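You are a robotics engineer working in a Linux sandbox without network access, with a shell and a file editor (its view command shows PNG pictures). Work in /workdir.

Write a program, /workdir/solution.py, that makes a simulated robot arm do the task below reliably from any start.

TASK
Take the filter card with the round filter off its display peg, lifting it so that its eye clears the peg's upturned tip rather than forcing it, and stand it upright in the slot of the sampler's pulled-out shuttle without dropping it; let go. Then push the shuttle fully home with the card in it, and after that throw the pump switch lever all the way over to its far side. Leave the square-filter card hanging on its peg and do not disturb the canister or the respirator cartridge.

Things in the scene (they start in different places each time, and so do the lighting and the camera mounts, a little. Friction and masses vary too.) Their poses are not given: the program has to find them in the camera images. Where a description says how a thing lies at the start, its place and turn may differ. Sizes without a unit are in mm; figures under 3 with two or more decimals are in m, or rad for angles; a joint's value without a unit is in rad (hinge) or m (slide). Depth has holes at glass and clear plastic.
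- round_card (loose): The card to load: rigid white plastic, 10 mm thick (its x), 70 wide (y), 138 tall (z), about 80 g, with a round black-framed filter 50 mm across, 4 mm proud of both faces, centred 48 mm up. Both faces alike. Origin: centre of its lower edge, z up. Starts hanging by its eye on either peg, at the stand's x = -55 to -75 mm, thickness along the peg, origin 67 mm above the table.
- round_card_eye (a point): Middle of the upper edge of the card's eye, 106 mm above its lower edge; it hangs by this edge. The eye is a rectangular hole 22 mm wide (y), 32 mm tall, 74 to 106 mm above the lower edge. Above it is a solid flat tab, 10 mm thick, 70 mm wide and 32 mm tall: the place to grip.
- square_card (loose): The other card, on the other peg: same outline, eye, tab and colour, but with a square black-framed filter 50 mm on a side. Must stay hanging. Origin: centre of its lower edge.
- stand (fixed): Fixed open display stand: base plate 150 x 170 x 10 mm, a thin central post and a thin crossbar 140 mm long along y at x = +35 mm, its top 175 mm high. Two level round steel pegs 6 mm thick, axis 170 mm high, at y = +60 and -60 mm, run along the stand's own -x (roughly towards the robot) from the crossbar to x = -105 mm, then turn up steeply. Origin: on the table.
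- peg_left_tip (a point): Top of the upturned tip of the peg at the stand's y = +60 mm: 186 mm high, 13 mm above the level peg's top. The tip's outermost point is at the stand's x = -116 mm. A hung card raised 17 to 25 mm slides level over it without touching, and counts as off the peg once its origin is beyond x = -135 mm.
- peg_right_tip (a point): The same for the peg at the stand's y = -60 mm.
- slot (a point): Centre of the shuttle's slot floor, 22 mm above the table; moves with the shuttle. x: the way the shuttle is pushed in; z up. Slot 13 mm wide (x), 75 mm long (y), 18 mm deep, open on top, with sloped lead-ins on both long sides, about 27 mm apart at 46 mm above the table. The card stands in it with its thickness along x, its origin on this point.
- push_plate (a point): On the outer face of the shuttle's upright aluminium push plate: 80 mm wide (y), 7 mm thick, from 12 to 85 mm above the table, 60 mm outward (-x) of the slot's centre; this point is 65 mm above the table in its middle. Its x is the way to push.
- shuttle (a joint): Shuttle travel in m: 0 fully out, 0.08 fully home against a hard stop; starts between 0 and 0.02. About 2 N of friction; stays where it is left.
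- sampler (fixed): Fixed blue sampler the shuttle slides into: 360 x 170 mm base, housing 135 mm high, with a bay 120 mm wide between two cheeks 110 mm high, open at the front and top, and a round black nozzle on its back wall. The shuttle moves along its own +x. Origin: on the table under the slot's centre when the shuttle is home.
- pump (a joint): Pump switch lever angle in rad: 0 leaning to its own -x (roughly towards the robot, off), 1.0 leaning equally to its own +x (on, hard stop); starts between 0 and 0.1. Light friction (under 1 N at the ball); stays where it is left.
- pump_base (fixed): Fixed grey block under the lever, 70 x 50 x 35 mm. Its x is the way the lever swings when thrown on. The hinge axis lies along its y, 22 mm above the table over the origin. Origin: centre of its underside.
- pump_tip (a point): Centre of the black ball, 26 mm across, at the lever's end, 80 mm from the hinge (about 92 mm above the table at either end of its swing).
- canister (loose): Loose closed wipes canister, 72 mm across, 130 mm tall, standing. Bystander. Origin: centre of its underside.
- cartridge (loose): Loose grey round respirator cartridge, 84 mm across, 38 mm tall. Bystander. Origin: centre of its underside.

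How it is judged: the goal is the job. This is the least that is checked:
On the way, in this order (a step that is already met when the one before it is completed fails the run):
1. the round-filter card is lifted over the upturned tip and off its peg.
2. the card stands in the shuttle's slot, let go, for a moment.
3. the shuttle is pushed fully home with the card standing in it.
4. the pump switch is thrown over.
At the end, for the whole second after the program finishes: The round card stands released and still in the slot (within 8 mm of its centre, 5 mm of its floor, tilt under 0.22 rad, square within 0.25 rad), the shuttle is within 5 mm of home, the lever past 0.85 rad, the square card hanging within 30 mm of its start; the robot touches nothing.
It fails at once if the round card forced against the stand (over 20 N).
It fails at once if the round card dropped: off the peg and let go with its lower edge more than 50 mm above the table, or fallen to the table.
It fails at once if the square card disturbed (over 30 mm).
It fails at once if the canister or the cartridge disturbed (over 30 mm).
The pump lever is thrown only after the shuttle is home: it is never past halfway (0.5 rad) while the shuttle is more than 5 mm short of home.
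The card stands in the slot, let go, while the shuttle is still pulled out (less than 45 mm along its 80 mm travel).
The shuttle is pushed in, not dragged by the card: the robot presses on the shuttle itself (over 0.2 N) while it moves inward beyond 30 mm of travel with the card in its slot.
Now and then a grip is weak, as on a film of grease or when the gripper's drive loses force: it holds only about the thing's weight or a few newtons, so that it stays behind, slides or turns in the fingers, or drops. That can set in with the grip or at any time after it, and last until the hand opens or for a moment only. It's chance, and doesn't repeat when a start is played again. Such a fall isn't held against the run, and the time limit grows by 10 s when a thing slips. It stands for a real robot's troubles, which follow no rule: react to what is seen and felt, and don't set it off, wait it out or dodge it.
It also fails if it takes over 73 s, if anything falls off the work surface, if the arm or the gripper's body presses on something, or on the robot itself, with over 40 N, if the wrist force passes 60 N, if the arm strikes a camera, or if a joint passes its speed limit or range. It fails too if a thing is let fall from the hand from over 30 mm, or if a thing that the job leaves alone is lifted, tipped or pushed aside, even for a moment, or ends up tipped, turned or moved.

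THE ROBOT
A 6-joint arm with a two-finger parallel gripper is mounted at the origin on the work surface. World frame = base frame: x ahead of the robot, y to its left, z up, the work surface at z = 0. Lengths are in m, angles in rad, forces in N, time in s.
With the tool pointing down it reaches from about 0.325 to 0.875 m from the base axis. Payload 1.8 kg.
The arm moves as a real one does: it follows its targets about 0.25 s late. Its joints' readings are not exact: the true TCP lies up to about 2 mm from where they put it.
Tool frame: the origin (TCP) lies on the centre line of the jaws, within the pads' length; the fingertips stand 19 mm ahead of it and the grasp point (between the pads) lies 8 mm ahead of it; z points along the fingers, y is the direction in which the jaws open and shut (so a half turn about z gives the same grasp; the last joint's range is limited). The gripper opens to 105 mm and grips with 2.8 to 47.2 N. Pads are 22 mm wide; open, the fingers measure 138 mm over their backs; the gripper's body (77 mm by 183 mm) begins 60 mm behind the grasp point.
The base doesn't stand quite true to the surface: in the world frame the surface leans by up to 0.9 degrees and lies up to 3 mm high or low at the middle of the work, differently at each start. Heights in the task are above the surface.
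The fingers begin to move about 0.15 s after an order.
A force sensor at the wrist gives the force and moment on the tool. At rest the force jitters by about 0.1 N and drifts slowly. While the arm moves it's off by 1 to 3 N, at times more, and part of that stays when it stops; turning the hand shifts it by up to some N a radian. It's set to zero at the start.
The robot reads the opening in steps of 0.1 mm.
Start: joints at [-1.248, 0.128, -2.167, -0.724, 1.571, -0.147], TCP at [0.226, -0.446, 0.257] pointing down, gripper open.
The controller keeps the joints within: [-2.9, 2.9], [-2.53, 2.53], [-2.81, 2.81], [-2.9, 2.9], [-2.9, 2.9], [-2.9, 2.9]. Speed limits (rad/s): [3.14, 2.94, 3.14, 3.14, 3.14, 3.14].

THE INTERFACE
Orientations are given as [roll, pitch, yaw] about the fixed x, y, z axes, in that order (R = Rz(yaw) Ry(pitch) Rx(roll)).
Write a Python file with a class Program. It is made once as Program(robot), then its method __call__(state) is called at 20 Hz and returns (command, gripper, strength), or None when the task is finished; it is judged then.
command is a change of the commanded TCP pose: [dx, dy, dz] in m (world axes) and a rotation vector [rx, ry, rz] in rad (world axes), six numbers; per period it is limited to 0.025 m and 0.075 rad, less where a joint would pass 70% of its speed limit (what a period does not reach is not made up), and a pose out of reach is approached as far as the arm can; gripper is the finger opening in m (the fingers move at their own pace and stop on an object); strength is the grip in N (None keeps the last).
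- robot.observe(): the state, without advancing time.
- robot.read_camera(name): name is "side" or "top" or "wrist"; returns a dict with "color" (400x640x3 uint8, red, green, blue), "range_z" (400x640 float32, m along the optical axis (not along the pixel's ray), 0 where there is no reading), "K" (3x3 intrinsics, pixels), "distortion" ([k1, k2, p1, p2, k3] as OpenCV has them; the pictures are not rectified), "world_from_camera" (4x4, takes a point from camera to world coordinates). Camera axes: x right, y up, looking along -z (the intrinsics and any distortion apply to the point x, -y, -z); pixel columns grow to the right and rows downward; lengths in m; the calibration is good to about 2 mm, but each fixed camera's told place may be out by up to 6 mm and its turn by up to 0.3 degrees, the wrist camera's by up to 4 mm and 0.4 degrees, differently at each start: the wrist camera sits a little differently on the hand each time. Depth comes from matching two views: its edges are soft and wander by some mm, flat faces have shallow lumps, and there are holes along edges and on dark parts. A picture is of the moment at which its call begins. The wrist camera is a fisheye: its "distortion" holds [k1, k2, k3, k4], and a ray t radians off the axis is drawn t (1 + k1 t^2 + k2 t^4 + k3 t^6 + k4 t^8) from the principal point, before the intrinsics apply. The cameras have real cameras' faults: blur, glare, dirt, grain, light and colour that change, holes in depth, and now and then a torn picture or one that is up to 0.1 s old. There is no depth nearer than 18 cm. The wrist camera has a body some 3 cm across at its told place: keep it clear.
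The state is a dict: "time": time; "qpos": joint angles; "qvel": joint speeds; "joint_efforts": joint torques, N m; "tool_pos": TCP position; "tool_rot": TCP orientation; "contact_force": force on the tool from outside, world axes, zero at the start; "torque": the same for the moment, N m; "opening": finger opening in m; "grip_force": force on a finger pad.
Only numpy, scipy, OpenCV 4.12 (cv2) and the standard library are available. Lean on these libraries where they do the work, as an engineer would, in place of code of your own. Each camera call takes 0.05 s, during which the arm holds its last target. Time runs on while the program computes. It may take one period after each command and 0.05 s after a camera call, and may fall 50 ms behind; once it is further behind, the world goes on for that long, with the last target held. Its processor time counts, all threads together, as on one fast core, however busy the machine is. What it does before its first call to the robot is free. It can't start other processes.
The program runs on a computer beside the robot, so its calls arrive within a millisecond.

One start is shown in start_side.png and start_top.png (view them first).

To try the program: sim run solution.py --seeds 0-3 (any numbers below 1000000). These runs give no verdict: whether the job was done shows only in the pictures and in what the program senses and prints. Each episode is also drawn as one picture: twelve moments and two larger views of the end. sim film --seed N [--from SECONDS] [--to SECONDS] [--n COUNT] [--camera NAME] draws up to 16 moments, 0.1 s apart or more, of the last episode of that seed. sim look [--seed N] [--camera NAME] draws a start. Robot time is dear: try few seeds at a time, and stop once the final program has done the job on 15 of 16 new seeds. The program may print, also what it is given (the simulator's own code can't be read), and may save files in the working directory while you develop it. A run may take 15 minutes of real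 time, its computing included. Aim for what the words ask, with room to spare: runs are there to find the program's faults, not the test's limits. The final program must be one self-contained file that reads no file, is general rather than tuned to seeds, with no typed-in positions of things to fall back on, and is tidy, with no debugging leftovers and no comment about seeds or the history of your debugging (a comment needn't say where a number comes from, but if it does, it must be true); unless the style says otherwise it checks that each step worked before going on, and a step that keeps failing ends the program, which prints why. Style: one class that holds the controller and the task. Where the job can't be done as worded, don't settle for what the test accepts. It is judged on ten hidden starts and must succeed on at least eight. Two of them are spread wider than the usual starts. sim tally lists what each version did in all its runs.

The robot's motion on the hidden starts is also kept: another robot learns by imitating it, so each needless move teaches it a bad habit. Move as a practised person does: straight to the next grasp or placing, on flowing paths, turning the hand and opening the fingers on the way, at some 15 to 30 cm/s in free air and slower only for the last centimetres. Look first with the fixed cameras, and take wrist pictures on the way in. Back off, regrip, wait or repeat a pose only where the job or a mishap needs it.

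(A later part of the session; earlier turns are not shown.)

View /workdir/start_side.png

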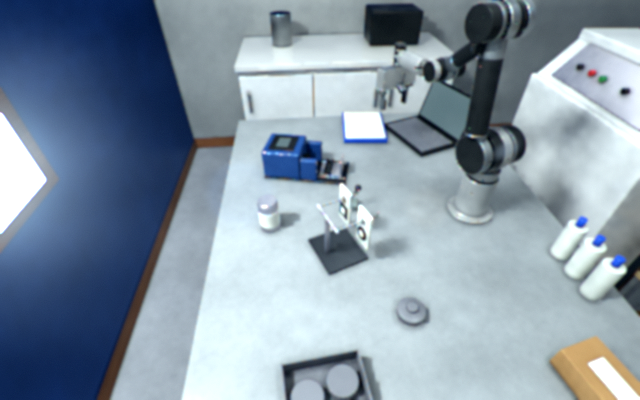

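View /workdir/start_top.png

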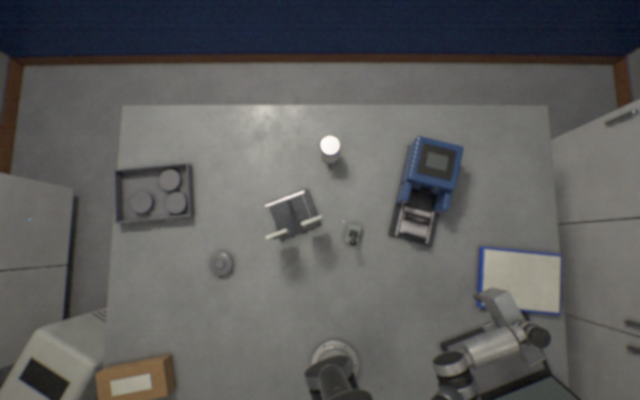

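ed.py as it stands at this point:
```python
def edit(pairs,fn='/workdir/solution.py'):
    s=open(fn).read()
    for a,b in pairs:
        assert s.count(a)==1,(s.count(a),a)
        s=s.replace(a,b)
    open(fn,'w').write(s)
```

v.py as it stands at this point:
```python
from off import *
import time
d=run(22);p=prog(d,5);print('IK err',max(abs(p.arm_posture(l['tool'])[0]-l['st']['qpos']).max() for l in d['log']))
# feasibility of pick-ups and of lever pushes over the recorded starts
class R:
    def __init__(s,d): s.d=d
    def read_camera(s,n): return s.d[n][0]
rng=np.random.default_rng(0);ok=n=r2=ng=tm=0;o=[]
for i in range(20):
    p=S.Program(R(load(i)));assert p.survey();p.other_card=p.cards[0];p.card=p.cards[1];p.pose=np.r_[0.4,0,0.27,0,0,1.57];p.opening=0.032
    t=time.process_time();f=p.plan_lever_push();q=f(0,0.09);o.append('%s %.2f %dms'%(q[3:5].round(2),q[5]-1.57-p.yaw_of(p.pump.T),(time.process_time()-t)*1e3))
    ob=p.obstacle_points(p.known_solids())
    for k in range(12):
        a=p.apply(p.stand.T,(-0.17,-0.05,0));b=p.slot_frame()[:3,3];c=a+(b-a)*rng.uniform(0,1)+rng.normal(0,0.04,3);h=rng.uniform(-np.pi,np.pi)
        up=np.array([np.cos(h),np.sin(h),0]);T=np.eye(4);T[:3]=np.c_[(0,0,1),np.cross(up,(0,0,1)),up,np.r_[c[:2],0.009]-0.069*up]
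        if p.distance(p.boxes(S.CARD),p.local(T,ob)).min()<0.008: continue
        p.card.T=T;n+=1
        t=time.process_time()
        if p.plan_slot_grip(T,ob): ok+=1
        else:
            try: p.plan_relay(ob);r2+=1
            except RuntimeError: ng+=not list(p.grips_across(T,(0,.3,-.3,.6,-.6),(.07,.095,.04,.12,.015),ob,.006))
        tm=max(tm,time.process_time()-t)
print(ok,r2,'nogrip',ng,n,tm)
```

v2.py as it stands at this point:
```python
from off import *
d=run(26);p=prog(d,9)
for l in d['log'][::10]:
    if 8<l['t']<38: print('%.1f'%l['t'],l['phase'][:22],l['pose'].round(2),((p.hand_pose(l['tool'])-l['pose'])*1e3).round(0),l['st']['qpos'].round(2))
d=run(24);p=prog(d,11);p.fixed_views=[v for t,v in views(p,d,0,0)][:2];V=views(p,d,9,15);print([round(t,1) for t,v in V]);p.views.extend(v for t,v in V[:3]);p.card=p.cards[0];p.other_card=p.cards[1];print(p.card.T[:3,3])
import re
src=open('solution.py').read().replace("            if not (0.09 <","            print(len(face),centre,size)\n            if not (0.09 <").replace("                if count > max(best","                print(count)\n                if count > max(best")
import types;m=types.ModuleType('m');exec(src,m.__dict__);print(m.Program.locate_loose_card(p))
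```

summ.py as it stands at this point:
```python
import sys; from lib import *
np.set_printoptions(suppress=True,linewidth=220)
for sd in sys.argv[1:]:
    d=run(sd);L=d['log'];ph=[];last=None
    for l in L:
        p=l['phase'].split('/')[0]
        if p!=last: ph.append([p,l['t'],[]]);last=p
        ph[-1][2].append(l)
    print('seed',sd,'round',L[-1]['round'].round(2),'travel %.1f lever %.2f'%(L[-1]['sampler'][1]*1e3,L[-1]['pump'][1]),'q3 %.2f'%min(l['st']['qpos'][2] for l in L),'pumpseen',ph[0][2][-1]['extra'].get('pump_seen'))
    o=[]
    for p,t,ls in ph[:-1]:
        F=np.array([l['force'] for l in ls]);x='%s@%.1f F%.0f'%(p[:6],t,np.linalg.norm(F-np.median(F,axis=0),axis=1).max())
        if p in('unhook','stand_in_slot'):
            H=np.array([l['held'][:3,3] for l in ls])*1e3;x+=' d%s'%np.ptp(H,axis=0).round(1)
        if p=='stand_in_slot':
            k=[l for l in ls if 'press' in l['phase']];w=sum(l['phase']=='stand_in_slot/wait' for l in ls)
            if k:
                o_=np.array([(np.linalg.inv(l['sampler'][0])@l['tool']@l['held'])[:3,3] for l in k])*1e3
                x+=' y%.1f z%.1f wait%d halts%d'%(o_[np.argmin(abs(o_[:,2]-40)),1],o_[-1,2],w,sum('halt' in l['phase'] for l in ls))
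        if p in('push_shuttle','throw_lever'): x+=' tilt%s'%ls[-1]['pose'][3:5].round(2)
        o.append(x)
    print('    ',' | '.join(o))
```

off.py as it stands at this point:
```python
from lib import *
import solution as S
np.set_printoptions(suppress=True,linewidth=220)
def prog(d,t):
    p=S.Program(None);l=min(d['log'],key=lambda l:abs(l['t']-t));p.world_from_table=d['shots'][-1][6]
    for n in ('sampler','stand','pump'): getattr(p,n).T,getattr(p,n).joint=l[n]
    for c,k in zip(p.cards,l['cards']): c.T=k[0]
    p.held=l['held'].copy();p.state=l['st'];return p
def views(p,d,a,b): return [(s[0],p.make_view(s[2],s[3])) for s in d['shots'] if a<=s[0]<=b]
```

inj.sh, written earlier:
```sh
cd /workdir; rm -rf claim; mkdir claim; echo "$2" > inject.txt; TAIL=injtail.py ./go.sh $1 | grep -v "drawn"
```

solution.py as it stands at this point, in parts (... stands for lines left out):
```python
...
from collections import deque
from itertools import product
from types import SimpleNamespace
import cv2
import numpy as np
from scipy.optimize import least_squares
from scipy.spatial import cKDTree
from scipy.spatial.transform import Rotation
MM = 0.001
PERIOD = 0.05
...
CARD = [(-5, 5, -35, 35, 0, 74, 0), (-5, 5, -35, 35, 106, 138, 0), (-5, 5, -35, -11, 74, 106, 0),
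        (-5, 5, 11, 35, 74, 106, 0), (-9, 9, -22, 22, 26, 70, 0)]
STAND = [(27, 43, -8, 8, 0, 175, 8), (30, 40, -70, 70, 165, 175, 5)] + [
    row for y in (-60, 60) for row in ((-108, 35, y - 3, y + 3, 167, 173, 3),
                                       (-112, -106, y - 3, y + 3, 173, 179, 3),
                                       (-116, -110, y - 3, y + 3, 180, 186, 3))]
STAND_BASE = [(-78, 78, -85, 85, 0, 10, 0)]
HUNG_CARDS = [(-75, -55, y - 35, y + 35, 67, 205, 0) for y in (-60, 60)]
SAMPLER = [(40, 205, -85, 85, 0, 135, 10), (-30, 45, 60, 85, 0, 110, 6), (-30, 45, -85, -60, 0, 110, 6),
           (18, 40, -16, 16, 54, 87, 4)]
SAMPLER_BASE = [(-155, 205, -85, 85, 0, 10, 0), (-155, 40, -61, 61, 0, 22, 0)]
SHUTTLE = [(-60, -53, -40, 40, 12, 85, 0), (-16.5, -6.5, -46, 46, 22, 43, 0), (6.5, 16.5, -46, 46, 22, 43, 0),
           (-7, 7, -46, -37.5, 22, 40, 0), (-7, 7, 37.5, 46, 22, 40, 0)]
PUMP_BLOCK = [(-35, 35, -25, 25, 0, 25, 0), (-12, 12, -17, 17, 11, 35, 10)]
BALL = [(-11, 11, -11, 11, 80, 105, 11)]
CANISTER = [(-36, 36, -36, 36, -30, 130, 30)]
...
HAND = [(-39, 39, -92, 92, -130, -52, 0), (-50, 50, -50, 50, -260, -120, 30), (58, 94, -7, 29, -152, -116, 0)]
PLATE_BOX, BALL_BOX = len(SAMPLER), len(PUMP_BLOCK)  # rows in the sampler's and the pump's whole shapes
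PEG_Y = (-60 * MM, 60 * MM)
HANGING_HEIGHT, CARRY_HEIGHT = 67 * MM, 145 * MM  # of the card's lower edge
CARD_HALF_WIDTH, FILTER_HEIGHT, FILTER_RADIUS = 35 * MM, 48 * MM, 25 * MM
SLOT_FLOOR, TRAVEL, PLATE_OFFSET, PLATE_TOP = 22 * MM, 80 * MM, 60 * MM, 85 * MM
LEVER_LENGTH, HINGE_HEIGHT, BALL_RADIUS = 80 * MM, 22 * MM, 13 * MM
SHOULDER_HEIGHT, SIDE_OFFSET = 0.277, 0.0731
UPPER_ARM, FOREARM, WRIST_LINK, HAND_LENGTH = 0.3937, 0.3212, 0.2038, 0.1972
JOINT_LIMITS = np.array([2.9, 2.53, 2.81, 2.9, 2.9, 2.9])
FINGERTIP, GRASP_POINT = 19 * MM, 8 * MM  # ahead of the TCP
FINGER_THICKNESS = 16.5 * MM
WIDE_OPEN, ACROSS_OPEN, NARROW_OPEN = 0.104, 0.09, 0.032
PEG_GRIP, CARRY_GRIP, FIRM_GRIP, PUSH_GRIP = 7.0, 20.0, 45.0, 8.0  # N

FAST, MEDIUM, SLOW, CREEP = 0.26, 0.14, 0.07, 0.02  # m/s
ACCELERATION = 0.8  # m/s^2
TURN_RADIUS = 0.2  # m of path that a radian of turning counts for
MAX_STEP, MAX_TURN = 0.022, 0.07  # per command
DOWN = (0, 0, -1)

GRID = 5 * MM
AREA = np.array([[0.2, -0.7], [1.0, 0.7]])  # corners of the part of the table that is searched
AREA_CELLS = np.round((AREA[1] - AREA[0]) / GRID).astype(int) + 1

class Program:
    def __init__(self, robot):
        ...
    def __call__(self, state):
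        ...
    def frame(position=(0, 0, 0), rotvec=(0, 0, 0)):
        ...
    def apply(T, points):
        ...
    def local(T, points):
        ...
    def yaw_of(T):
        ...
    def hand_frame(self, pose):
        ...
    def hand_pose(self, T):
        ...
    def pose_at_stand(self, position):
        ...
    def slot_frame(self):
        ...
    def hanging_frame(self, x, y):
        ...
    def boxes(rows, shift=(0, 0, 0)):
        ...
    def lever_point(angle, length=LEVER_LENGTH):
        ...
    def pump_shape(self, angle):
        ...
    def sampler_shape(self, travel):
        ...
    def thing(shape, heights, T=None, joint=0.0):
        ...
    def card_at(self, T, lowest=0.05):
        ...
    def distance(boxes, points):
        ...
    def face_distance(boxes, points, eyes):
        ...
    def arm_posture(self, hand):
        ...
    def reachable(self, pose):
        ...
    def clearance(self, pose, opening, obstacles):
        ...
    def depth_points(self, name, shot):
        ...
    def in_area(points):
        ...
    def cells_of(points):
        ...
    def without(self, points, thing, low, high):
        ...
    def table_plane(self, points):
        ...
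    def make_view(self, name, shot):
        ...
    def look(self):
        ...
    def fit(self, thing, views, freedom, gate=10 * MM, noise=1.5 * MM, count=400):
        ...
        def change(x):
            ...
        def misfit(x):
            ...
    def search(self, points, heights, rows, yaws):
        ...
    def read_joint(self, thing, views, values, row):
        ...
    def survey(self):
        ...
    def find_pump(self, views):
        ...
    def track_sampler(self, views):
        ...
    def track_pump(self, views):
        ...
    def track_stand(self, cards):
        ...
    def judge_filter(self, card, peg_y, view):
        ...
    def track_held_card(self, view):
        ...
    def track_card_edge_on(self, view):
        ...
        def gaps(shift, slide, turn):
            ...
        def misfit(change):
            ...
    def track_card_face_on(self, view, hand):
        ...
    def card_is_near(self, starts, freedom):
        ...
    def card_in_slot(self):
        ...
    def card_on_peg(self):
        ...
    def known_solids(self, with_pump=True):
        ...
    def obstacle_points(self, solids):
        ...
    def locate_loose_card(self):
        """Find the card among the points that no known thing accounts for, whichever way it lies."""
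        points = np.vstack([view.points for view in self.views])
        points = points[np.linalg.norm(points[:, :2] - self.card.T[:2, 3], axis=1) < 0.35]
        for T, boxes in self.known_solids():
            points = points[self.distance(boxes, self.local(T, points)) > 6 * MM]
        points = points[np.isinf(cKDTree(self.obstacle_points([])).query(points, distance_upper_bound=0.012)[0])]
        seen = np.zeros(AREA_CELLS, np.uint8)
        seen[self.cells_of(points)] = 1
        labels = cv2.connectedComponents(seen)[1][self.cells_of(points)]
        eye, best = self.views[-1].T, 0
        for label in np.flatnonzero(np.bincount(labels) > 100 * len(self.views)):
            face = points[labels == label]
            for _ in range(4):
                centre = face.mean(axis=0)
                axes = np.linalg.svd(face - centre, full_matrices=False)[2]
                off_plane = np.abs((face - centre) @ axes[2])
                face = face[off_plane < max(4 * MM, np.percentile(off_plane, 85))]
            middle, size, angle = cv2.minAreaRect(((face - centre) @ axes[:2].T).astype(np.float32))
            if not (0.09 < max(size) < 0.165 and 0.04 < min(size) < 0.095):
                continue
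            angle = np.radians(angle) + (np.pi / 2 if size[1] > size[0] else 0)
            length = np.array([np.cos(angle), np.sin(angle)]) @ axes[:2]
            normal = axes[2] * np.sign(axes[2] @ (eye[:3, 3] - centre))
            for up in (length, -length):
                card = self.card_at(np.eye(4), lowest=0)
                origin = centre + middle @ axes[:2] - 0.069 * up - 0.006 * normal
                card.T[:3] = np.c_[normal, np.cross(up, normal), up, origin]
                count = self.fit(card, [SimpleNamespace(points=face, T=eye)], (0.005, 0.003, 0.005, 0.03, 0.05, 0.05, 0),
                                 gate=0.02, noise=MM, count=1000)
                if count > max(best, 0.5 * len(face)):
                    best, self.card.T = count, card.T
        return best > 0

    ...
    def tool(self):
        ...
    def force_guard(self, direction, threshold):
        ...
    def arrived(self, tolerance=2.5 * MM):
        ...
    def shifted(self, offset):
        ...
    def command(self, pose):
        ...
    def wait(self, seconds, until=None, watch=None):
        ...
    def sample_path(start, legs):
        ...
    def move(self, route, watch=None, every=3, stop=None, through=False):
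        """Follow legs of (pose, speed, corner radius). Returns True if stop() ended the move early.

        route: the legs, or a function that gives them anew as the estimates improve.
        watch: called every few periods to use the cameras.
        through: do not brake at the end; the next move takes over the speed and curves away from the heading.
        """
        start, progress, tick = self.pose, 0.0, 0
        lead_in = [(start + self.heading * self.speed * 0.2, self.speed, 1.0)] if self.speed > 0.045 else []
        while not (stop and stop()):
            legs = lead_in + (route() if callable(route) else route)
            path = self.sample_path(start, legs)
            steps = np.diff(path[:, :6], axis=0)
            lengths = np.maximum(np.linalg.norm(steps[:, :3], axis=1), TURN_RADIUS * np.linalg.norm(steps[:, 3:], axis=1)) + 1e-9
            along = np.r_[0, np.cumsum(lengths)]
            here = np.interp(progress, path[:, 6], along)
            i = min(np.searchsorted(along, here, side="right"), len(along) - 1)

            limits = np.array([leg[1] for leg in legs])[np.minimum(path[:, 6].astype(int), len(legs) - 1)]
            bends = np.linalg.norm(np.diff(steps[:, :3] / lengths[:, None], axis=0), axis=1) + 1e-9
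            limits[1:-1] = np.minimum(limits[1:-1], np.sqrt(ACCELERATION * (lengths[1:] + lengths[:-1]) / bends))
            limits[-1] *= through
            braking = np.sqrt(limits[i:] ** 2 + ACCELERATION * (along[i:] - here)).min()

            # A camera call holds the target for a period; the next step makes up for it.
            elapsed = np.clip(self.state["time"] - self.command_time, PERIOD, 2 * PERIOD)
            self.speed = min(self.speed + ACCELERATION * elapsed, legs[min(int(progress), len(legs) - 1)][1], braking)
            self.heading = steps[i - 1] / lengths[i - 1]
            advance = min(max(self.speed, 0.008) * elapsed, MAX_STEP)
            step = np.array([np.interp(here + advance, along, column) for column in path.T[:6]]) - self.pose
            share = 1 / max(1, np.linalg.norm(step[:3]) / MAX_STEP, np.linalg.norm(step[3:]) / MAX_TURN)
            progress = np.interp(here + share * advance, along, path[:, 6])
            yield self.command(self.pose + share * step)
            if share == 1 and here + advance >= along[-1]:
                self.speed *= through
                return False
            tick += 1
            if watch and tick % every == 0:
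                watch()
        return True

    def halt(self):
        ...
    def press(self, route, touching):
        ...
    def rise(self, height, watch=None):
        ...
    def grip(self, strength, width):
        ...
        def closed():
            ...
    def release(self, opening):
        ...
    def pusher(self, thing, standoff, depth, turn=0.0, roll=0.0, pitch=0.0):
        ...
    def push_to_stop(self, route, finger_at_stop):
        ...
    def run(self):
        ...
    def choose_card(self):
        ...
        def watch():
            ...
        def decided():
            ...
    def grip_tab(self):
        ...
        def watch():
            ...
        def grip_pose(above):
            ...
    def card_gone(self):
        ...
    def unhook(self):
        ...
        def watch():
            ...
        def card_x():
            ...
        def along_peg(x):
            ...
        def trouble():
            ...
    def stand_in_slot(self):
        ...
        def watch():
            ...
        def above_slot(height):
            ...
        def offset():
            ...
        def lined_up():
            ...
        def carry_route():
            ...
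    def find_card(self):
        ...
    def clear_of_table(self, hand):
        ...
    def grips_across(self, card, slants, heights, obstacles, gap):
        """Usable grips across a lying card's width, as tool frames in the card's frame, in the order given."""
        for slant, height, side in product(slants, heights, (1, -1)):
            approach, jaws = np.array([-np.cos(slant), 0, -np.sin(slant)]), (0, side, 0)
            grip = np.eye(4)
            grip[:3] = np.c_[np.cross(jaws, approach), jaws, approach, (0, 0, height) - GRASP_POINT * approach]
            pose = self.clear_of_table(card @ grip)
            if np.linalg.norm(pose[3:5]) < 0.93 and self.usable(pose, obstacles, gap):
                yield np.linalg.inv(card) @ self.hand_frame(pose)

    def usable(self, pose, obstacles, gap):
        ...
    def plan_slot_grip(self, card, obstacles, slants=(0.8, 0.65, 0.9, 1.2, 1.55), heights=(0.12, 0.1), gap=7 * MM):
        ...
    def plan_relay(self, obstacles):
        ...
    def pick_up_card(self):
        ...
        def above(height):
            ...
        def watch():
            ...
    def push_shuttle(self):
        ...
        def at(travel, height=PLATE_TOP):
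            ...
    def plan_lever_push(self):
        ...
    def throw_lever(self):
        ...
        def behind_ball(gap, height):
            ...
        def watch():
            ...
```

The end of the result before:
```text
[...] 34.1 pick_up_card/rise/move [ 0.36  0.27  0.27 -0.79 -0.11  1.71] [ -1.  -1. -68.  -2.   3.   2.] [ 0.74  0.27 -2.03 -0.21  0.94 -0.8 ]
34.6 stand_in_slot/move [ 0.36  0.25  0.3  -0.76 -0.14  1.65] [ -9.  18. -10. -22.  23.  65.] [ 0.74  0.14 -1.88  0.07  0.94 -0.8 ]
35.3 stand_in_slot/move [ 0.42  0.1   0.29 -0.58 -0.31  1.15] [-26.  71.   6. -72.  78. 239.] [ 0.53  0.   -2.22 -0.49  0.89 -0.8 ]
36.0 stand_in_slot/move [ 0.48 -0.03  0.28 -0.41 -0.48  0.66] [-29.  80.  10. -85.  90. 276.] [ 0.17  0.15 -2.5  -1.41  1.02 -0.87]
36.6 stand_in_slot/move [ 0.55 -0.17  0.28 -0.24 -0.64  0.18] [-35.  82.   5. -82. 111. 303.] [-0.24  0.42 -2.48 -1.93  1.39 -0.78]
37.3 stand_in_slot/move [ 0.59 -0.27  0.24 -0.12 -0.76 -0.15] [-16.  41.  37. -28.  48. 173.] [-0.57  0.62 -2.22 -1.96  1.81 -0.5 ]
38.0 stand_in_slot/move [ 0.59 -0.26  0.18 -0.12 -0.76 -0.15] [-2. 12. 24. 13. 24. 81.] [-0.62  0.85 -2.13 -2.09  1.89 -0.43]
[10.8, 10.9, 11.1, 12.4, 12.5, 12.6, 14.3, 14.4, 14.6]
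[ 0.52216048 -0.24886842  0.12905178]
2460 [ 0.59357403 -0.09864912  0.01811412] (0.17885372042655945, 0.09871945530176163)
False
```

```bash
cd /workdir; python3 - <<'E'
from ed import edit
edit([("MAX_STEP, MAX_TURN = 0.022, 0.07  # per command","MAX_STEP, MAX_TURN, MAX_JOINT_STEP = 0.022, 0.068, 0.095  # per command; the controller drops what is too much"),
("""            share = 1 / max(1, np.linalg.norm(step[:3]) / MAX_STEP, np.linalg.norm(step[3:]) / MAX_TURN)
""","""            before, after = (self.arm_posture(self.hand_frame(pose))[0] for pose in (self.pose, self.pose + step))
            share = 1 / max(1, np.linalg.norm(step[:3]) / MAX_STEP, np.linalg.norm(step[3:]) / MAX_TURN,
                            np.abs(after - before).max() / MAX_JOINT_STEP)
"""),
("""        points = points[np.isinf(cKDTree(self.obstacle_points([])).query(points, distance_upper_bound=0.012)[0])]
""","""        bystanders = cKDTree(self.obstacle_points([])[:, :2])
        points = points[bystanders.query(points[:, :2])[0] > 0.011]
"""),
("""        for slant, height, side in product(slants, heights, (1, -1)):
            approach, jaws = np.array([-np.cos(slant), 0, -np.sin(slant)]), (0, side, 0)
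            grip = np.eye(4)
            grip[:3] = np.c_[np.cross(jaws, approach), jaws, approach, (0, 0, height) - GRASP_POINT * approach]
            pose = self.clear_of_table(card @ grip)
            if np.linalg.norm(pose[3:5]) < 0.93 and self.usable(pose, obstacles, gap):
                yield np.linalg.inv(card) @ self.hand_frame(pose)
""","""        for slant, height in product(slants, heights):
            grip = self.frame((0, 0, height), (0, -np.pi / 2 - slant, 0)) @ self.frame((0, 0, -GRASP_POINT))
            poses = [self.clear_of_table(card @ grip @ self.frame(rotvec=(0, 0, turn))) for turn in (0, np.pi)]
            for pose in sorted(poses, key=lambda pose: abs(pose[5] - self.pose[5])):
                if np.linalg.norm(pose[3:5]) < 0.93 and self.usable(pose, obstacles, gap):
                    yield np.linalg.inv(card) @ self.hand_frame(pose)
"""),
])
E
OMP_NUM_THREADS=1 python3 v.py; python3 v2.py | tail -4;  ./inj.sh 24,26,27,28 "stand_in_slot 1.5 0.5 0.013;stand_in_slot 0.6 0.5 0.013;stand_in_slot 2.9 0.5 0.013;unhook 1.0 0.5 0.013"; python3 summ.py 24 26 27 28; sim tally | tail -2
```

```text
IK err 0.0003645016428892589
28 72 nogrip 3 103 0.2354416819999976
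2649 [ 0.59198942 -0.10119483  0.01433111] (0.1393195241689682, 0.07032511383295059)
1931.1209999999999
2304.63
True
seed 24: ran (33.4 s, 0.35 s of it while the program computed)
  : {'wrist_N': 21.06, 'joint_speed': 0.44}
    INJECT ('stand_in_slot', 0.6, 0.5, 0.013)
seed 26: ran (12.6 s, 0.35 s of it while the program computed)
  : {'wrist_N': 5.49, 'joint_speed': 0.22}
    INJECT ('stand_in_slot', 1.5, 0.5, 0.013)
    Stopped at 11.0 s: the fallen card lies where the hand cannot get at it
seed 27: ran (27.52 s, 0.23 s of it while the program computed)
  : {'wrist_N': 25.92, 'joint_speed': 0.24}
    INJECT ('unhook', 1.0, 0.5, 0.013)
    Stopped at 26.0 s: the card does not go into the slot
seed 28: ran (16.91 s, 0.36 s of it while the program computed)
  : {'wrist_N': 4.83, 'joint_speed': 0.27}
    INJECT ('stand_in_slot', 2.9, 0.5, 0.013)
    Stopped at 15.3 s: the fallen card lies where the hand cannot get at it
4 run
seed 24 round [ 0.5  -0.53] travel 80.4 lever 1.00 q3 -2.63 pumpseen True
     choose@0.0 F3 | grip_t@2.8 F2 | unhook@5.1 F6 d[2.1 2.6 1.3] | stand_@6.7 F3 d[ 0.8  0.6 34.3] y154.6 z128.3 wait0 halts1 | find_c@8.1 F3 | pick_u@9.8 F3 | stand_@15.9 F2 d[6.  2.1 4.1] y-0.6 z19.8 wait0 halts0 | push_s@20.8 F19 tilt[0. 0.] | throw_@27.0 F21 tilt[-0.01  0.15]
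seed 26 round [-0.33  0.44] travel 17.7 lever 0.06 q3 -2.44 pumpseen True
     choose@0.0 F2 | grip_t@2.6 F2 | unhook@5.4 F7 d[2.7 0.8 1.3] | stand_@7.0 F2 d[0.4 0.8 1.5] y116.3 z149.5 wait0 halts1 | find_c@9.4 F3
seed 27 round [ 0.57 -0.07] travel 6.0 lever -0.01 q3 -2.56 pumpseen True
     choose@0.0 F4 | grip_t@2.9 F2 | unhook@5.0 F17 d[ 2.2 20.5 37.5] | grip_t@7.6 F2 | find_c@8.7 F19 | grip_t@11.0 F2 | unhook@13.0 F6 d[0. 0. 0.] | stand_@14.3 F27 d[0. 0. 0.] y5.3 z45.2 wait25 halts5
seed 28 round [ 0.54 -0.23] travel 11.4 lever 0.01 q3 -2.61 pumpseen True
     choose@0.0 F2 | grip_t@5.7 F2 | unhook@7.6 F6 d[1.  1.4 0.8] | stand_@9.1 F3 d[ 1.9  7.6 29. ] y0.1 z37.9 wait2 halts1 | find_c@13.0 F2
version 13, dev.py: 4 runs, on seeds 24,26-28; peak wrist force 26 N, highest fall 102 mm, largest shift of a thing to be left alone 0 mm
The program as it stands hasn't run.
```

```bash
cd /workdir; cat > v2.py <<'E'
from off import *
ims=[]
for sd in (26,27,28):
    d=run(sd);e=d['end'][0];ims.append(np.hstack([cv2.resize(e['wrist']['color'][70:270,180:480],None,fx=2,fy=2),cv2.resize(e['top']['color'][110:270,230:470],(600,400)),cv2.resize(e['side']['color'][110:270,230:470],(600,400))]))
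save('a.png',np.vstack(ims))
d=run(27)
for l in d['log'][::2]:
    if 5.5<l['t']<14.3: print('%.2f'%l['t'],l['phase'][:22],(S.Program.local(l['stand'][0],l['tool'][:3,3])*1e3).round(0),(l['held'][:3,3]*1e3).round(1),'card',(S.Program.local(l['stand'][0],l['cards'][0][0][:3,3])*1e3).round(0),l['force'].round(0),round(l['st']['opening']*1e3,1))
E
python3 v2.py
```

View /workdir/pics/a.png

```text
5.53 unhook/move [-61. -60. 213.] [ -0.2   2.1 134.7] card [-56. -60.  66.] [-4.  2. -1.] 10.0
5.62 unhook/move [-60. -60. 218.] [ -0.9   1.9 134.9] card [-58. -61.  83.] [-3.  3. -0.] 10.0
5.78 unhook/move [-60. -60. 221.] [ -0.7   1.9 135.2] card [-58. -60.  86.] [-3.  2. -1.] 10.0
5.92 unhook/move [-67. -60. 222.] [ -0.5   1.7 135.4] card [-65. -60.  87.] [-3.  2. -0.] 10.0
6.08 unhook/move [-80. -59. 220.] [  0.3   1.9 135.2] card [-79. -58.  85.] [-5.  2. -1.] 10.0
6.22 unhook/halt [-92. -59. 221.] [ -0.2   1.3 147.3] card [-91. -58.  74.] [-3.  2. -0.] 11.9
6.38 unhook/move [-104.  -58.  221.] [ -0.2   1.3 147.3] card [-91. -58.  74.] [-4.  2. -0.] 13.0
6.47 unhook/move [-103.  -58.  222.] [ -0.2   1.3 147.3] card [-91. -58.  74.] [-4.  2. -0.] 13.0
6.58 unhook/wait [-92. -59. 225.] [ -0.2   1.3 147.3] card [-91. -58.  74.] [-3.  3.  1.] 13.0
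6.72 unhook/wait [-80. -59. 222.] [  1.1 -13.7 145.7] card [-94. -58.  76.] [-4.  2.  3.] 8.9
6.92 unhook/wait [-76. -59. 221.] [  0.6 -18.1 117.2] card [-94. -58. 104.] [-4.  3. -0.] 5.3
7.12 unhook/press/move [-75. -59. 222.] [  0.4 -18.4 109.8] card [-94. -59. 112.] [-4.  2. -0.] 5.2
7.22 unhook/press/move [-75. -59. 222.] [  0.4 -18.4 109.8] card [-94. -59. 112.] [-3.  2.  3.] 5.2
7.33 unhook/release/wait [-74. -59. 221.] [  0.4 -18.4 109.8] card [-94. -59. 112.] [-2.  3. 10.] 5.2
7.42 unhook/release/wait [-72. -59. 220.] [  0.4 -18.4 109.8] card [-94. -59. 112.] [ 0.  3. 16.] 4.8
7.53 unhook/release/wait [-73. -59. 219.] [  0.4 -18.4 109.8] card [-94. -59. 112.] [-2.  2.  4.] 8.8
7.62 grip_tab/move [-75. -59. 217.] [  0.4 -18.4 109.8] card [-93. -60.  67.] [-3.  2. -1.] 25.1
7.72 grip_tab/move [-80. -61. 218.] [  0.4 -18.4 109.8] card [-92. -60.  67.] [-4.  2. -0.] 31.2
7.88 grip_tab/move [-83. -61. 224.] [  0.4 -18.4 109.8] card [-92. -60.  67.] [-3.  2.  0.] 31.9
8.03 grip_tab/move [-92. -58. 237.] [  0.4 -18.4 109.8] card [-86. -59.  67.] [-3.  3.  1.] 32.0
8.12 grip_tab/move [-92. -58. 246.] [  0.4 -18.4 109.8] card [-86. -59.  67.] [-3.  3.  1.] 32.0
8.22 grip_tab/move [-90. -58. 245.] [  0.4 -18.4 109.8] card [-86. -59.  67.] [-4.  3. -0.] 32.0
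8.32 grip_tab/move [-85. -59. 238.] [  0.4 -18.4 109.8] card [-86. -59.  67.] [-3.  2.  0.] 32.0
8.43 grip_tab/move [-83. -59. 228.] [  0.4 -18.4 109.8] card [-86. -59.  67.] [-3.  2.  0.] 32.0
8.53 grip_tab/wait [-83. -59. 219.] [  0.4 -18.4 109.8] card [-86. -59.  67.] [-3.  2. -0.] 32.0
8.62 grip_tab/wait [-83. -59. 211.] [  0.4 -18.4 109.8] card [-86. -59.  67.] [-3.  2.  0.] 32.0
8.72 find_card/halt [-84. -59. 205.] [  0.4 -18.4 109.8] card [-86. -59.  67.] [-4.  2.  8.] 32.0
8.82 find_card/rise/move [-83. -59. 205.] [  0.4 -18.4 109.8] card [-86. -59.  67.] [-7.  3. 14.] 32.0
8.93 find_card/rise/move [-83. -59. 205.] [  0.4 -18.4 109.8] card [-86. -59.  67.] [-7.  3. 13.] 32.0
9.03 find_card/rise/move [-84. -59. 206.] [  0.4 -18.4 109.8] card [-86. -59.  67.] [1. 3. 4.] 32.0
9.12 find_card/rise/move [-87. -59. 210.] [  0.4 -18.4 109.8] card [-86. -59.  67.] [-5.  3. -1.] 32.0
9.22 find_card/rise/move [-86. -59. 221.] [  0.4 -18.4 109.8] card [-86. -59.  67.] [-3.  3. -1.] 32.0
9.32 find_card/rise/move [-85. -59. 235.] [  0.4 -18.4 109.8] card [-86. -59.  67.] [-4.  3. -0.] 32.0
9.43 find_card/move [-85. -59. 247.] [  0.4 -18.4 109.8] card [-86. -59.  67.] [-4.  3.  1.] 32.0
9.53 find_card/move [-85. -59. 255.] [  0.4 -18.4 109.8] card [-86. -59.  67.] [-4.  3.  0.] 32.0
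9.62 find_card/move [-87. -61. 260.] [  0.4 -18.4 109.8] card [-86. -59.  67.] [-4.  3. -1.] 32.0
9.72 find_card/move [-90. -66. 266.] [  0.4 -18.4 109.8] card [-86. -59.  67.] [-3.  4.  1.] 32.0
9.82 find_card/move [-103.  -75.  268.] [  0.4 -18.4 109.8] card [-86. -59.  67.] [-4.  2. -1.] 32.0
9.93 find_card/move [-120.  -87.  269.] [  0.4 -18.4 109.8] card [-86. -59.  67.] [-3.  2.  0.] 32.0
10.03 find_card/move [-138.  -99.  271.] [  0.4 -18.4 109.8] card [-86. -59.  67.] [-3.  3.  0.] 32.0
10.12 find_card/move [-154. -109.  273.] [  0.4 -18.4 109.8] card [-86. -59.  67.] [-3.  3. -1.] 32.0
10.22 find_card/move [-168. -118.  274.] [  0.4 -18.4 109.8] card [-86. -59.  67.] [-4.  3.  0.] 32.0
10.32 find_card/wait [-178. -125.  274.] [  0.4 -18.4 109.8] card [-86. -59.  67.] [-3.  2. -1.] 32.0
10.43 find_card/wait [-185. -128.  274.] [  0.4 -18.4 109.8] card [-86. -59.  67.] [-3.  3.  0.] 32.0
10.53 find_card/wait [-189. -130.  272.] [  0.4 -18.4 109.8] card [-86. -59.  67.] [-3.  2. -1.] 32.0
10.62 find_card/wait [-191. -131.  271.] [  0.4 -18.4 109.8] card [-86. -59.  67.] [-3.  2. -0.] 32.0
10.72 find_card/wait [-192. -131.  271.] [  0.4 -18.4 109.8] card [-86. -59.  67.] [-3.  3. -0.] 32.0
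10.82 find_card/wait [-192. -131.  271.] [  0.4 -18.4 109.8] card [-86. -59.  67.] [-3.  3.  0.] 32.0
11.03 grip_tab/move [-192. -131.  271.] [  0.4 -18.4 109.8] card [-75. -56.  67.] [-3.  3. -0.] 32.0
11.18 grip_tab/move [-192. -131.  271.] [  0.4 -18.4 109.8] card [-75. -56.  67.] [-4.  3.  0.] 32.0
11.32 grip_tab/move [-189. -126.  268.] [  0.4 -18.4 109.8] card [-74. -54.  67.] [-4.  2.  0.] 32.0
11.43 grip_tab/move [-176. -119.  267.] [  0.4 -18.4 109.8] card [-74. -53.  67.] [-4.  3. -0.] 32.0
11.57 grip_tab/move [-150. -104.  265.] [  0.4 -18.4 109.8] card [-74. -53.  67.] [-4.  2.  0.] 32.0
11.72 grip_tab/move [-124.  -87.  262.] [  0.4 -18.4 109.8] card [-74. -54.  67.] [-3.  2.  1.] 32.0
11.82 grip_tab/move [-109.  -77.  259.] [  0.4 -18.4 109.8] card [-74. -52.  67.] [-3.  4.  1.] 32.0
11.97 grip_tab/move [-91. -65. 253.] [  0.4 -18.4 109.8] card [-74. -52.  67.] [-3.  3. -0.] 32.0
12.07 grip_tab/move [-85. -61. 247.] [  0.4 -18.4 109.8] card [-74. -52.  67.] [-3.  3.  1.] 32.0
12.18 grip_tab/move [-79. -59. 240.] [  0.4 -18.4 109.8] card [-74. -52.  67.] [-4.  2.  1.] 32.0
12.28 grip_tab/move [-75. -58. 232.] [  0.4 -18.4 109.8] card [-74. -52.  67.] [-4.  2. -0.] 32.0
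12.38 grip_tab/move [-75. -57. 222.] [  0.4 -18.4 109.8] card [-74. -52.  67.] [-3.  3.  0.] 32.0
12.47 grip_tab/wait [-75. -57. 213.] [  0.4 -18.4 109.8] card [-74. -52.  67.] [-4.  3.  0.] 32.0
12.57 grip_tab/wait [-74. -56. 206.] [  0.4 -18.4 109.8] card [-74. -52.  67.] [-3.  2.  0.] 32.0
12.68 grip_tab/grip/wait [-74. -55. 203.] [  0.4 -18.4 109.8] card [-74. -52.  67.] [-4.  3. -0.] 32.0
12.78 grip_tab/grip/wait [-74. -54. 201.] [  0.4 -18.4 109.8] card [-74. -52.  67.] [-3.  2. -0.] 32.0
12.88 grip_tab/grip/wait [-74. -53. 201.] [  0.4 -18.4 109.8] card [-74. -52.  67.] [-4.  2.  0.] 20.2
12.97 unhook/rise/move [-74. -53. 201.] [  0.2  -0.  133.8] card [-74. -52.  67.] [-3.  1.  1.] 10.0
13.07 unhook/rise/move [-74. -53. 201.] [  0.2  -0.  133.8] card [-74. -52.  67.] [-5.  1.  3.] 10.0
13.22 unhook/rise/move [-74. -53. 201.] [  0.2   0.  133.8] card [-74. -52.  67.] [-1.  1.  5.] 10.0
13.32 unhook/rise/wait [-78. -53. 201.] [  0.2   0.  133.8] card [-74. -52.  67.] [-3.  1. -2.] 10.0
13.43 unhook/rise/wait [-77. -53. 209.] [  0.2   0.  133.8] card [-74. -52.  67.] [-3.  2. -0.] 10.0
13.53 unhook/move [-75. -53. 217.] [  0.2   0.  133.8] card [-74. -52.  67.] [-3.  2. -0.] 10.0
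13.68 unhook/move [-75. -53. 220.] [  0.2   0.  133.8] card [-75. -52.  84.] [-3.  3. -1.] 10.0
13.82 unhook/move [-78. -52. 223.] [  0.2  -0.  133.8] card [-75. -52.  88.] [-2.  2. -1.] 10.0
13.97 unhook/move [-91. -51. 221.] [  0.2  -0.  133.8] card [-82. -52.  88.] [-3.  2. -0.] 10.0
14.12 unhook/move [-103.  -50.  221.] [  0.2  -0.  133.8] card [-96. -51.  87.] [-3.  2. -1.] 10.0
14.28 unhook/move [-114.  -51.  221.] [  0.2   0.  133.8] card [-107.  -50.   87.] [-3.  2. -1.] 10.0
```

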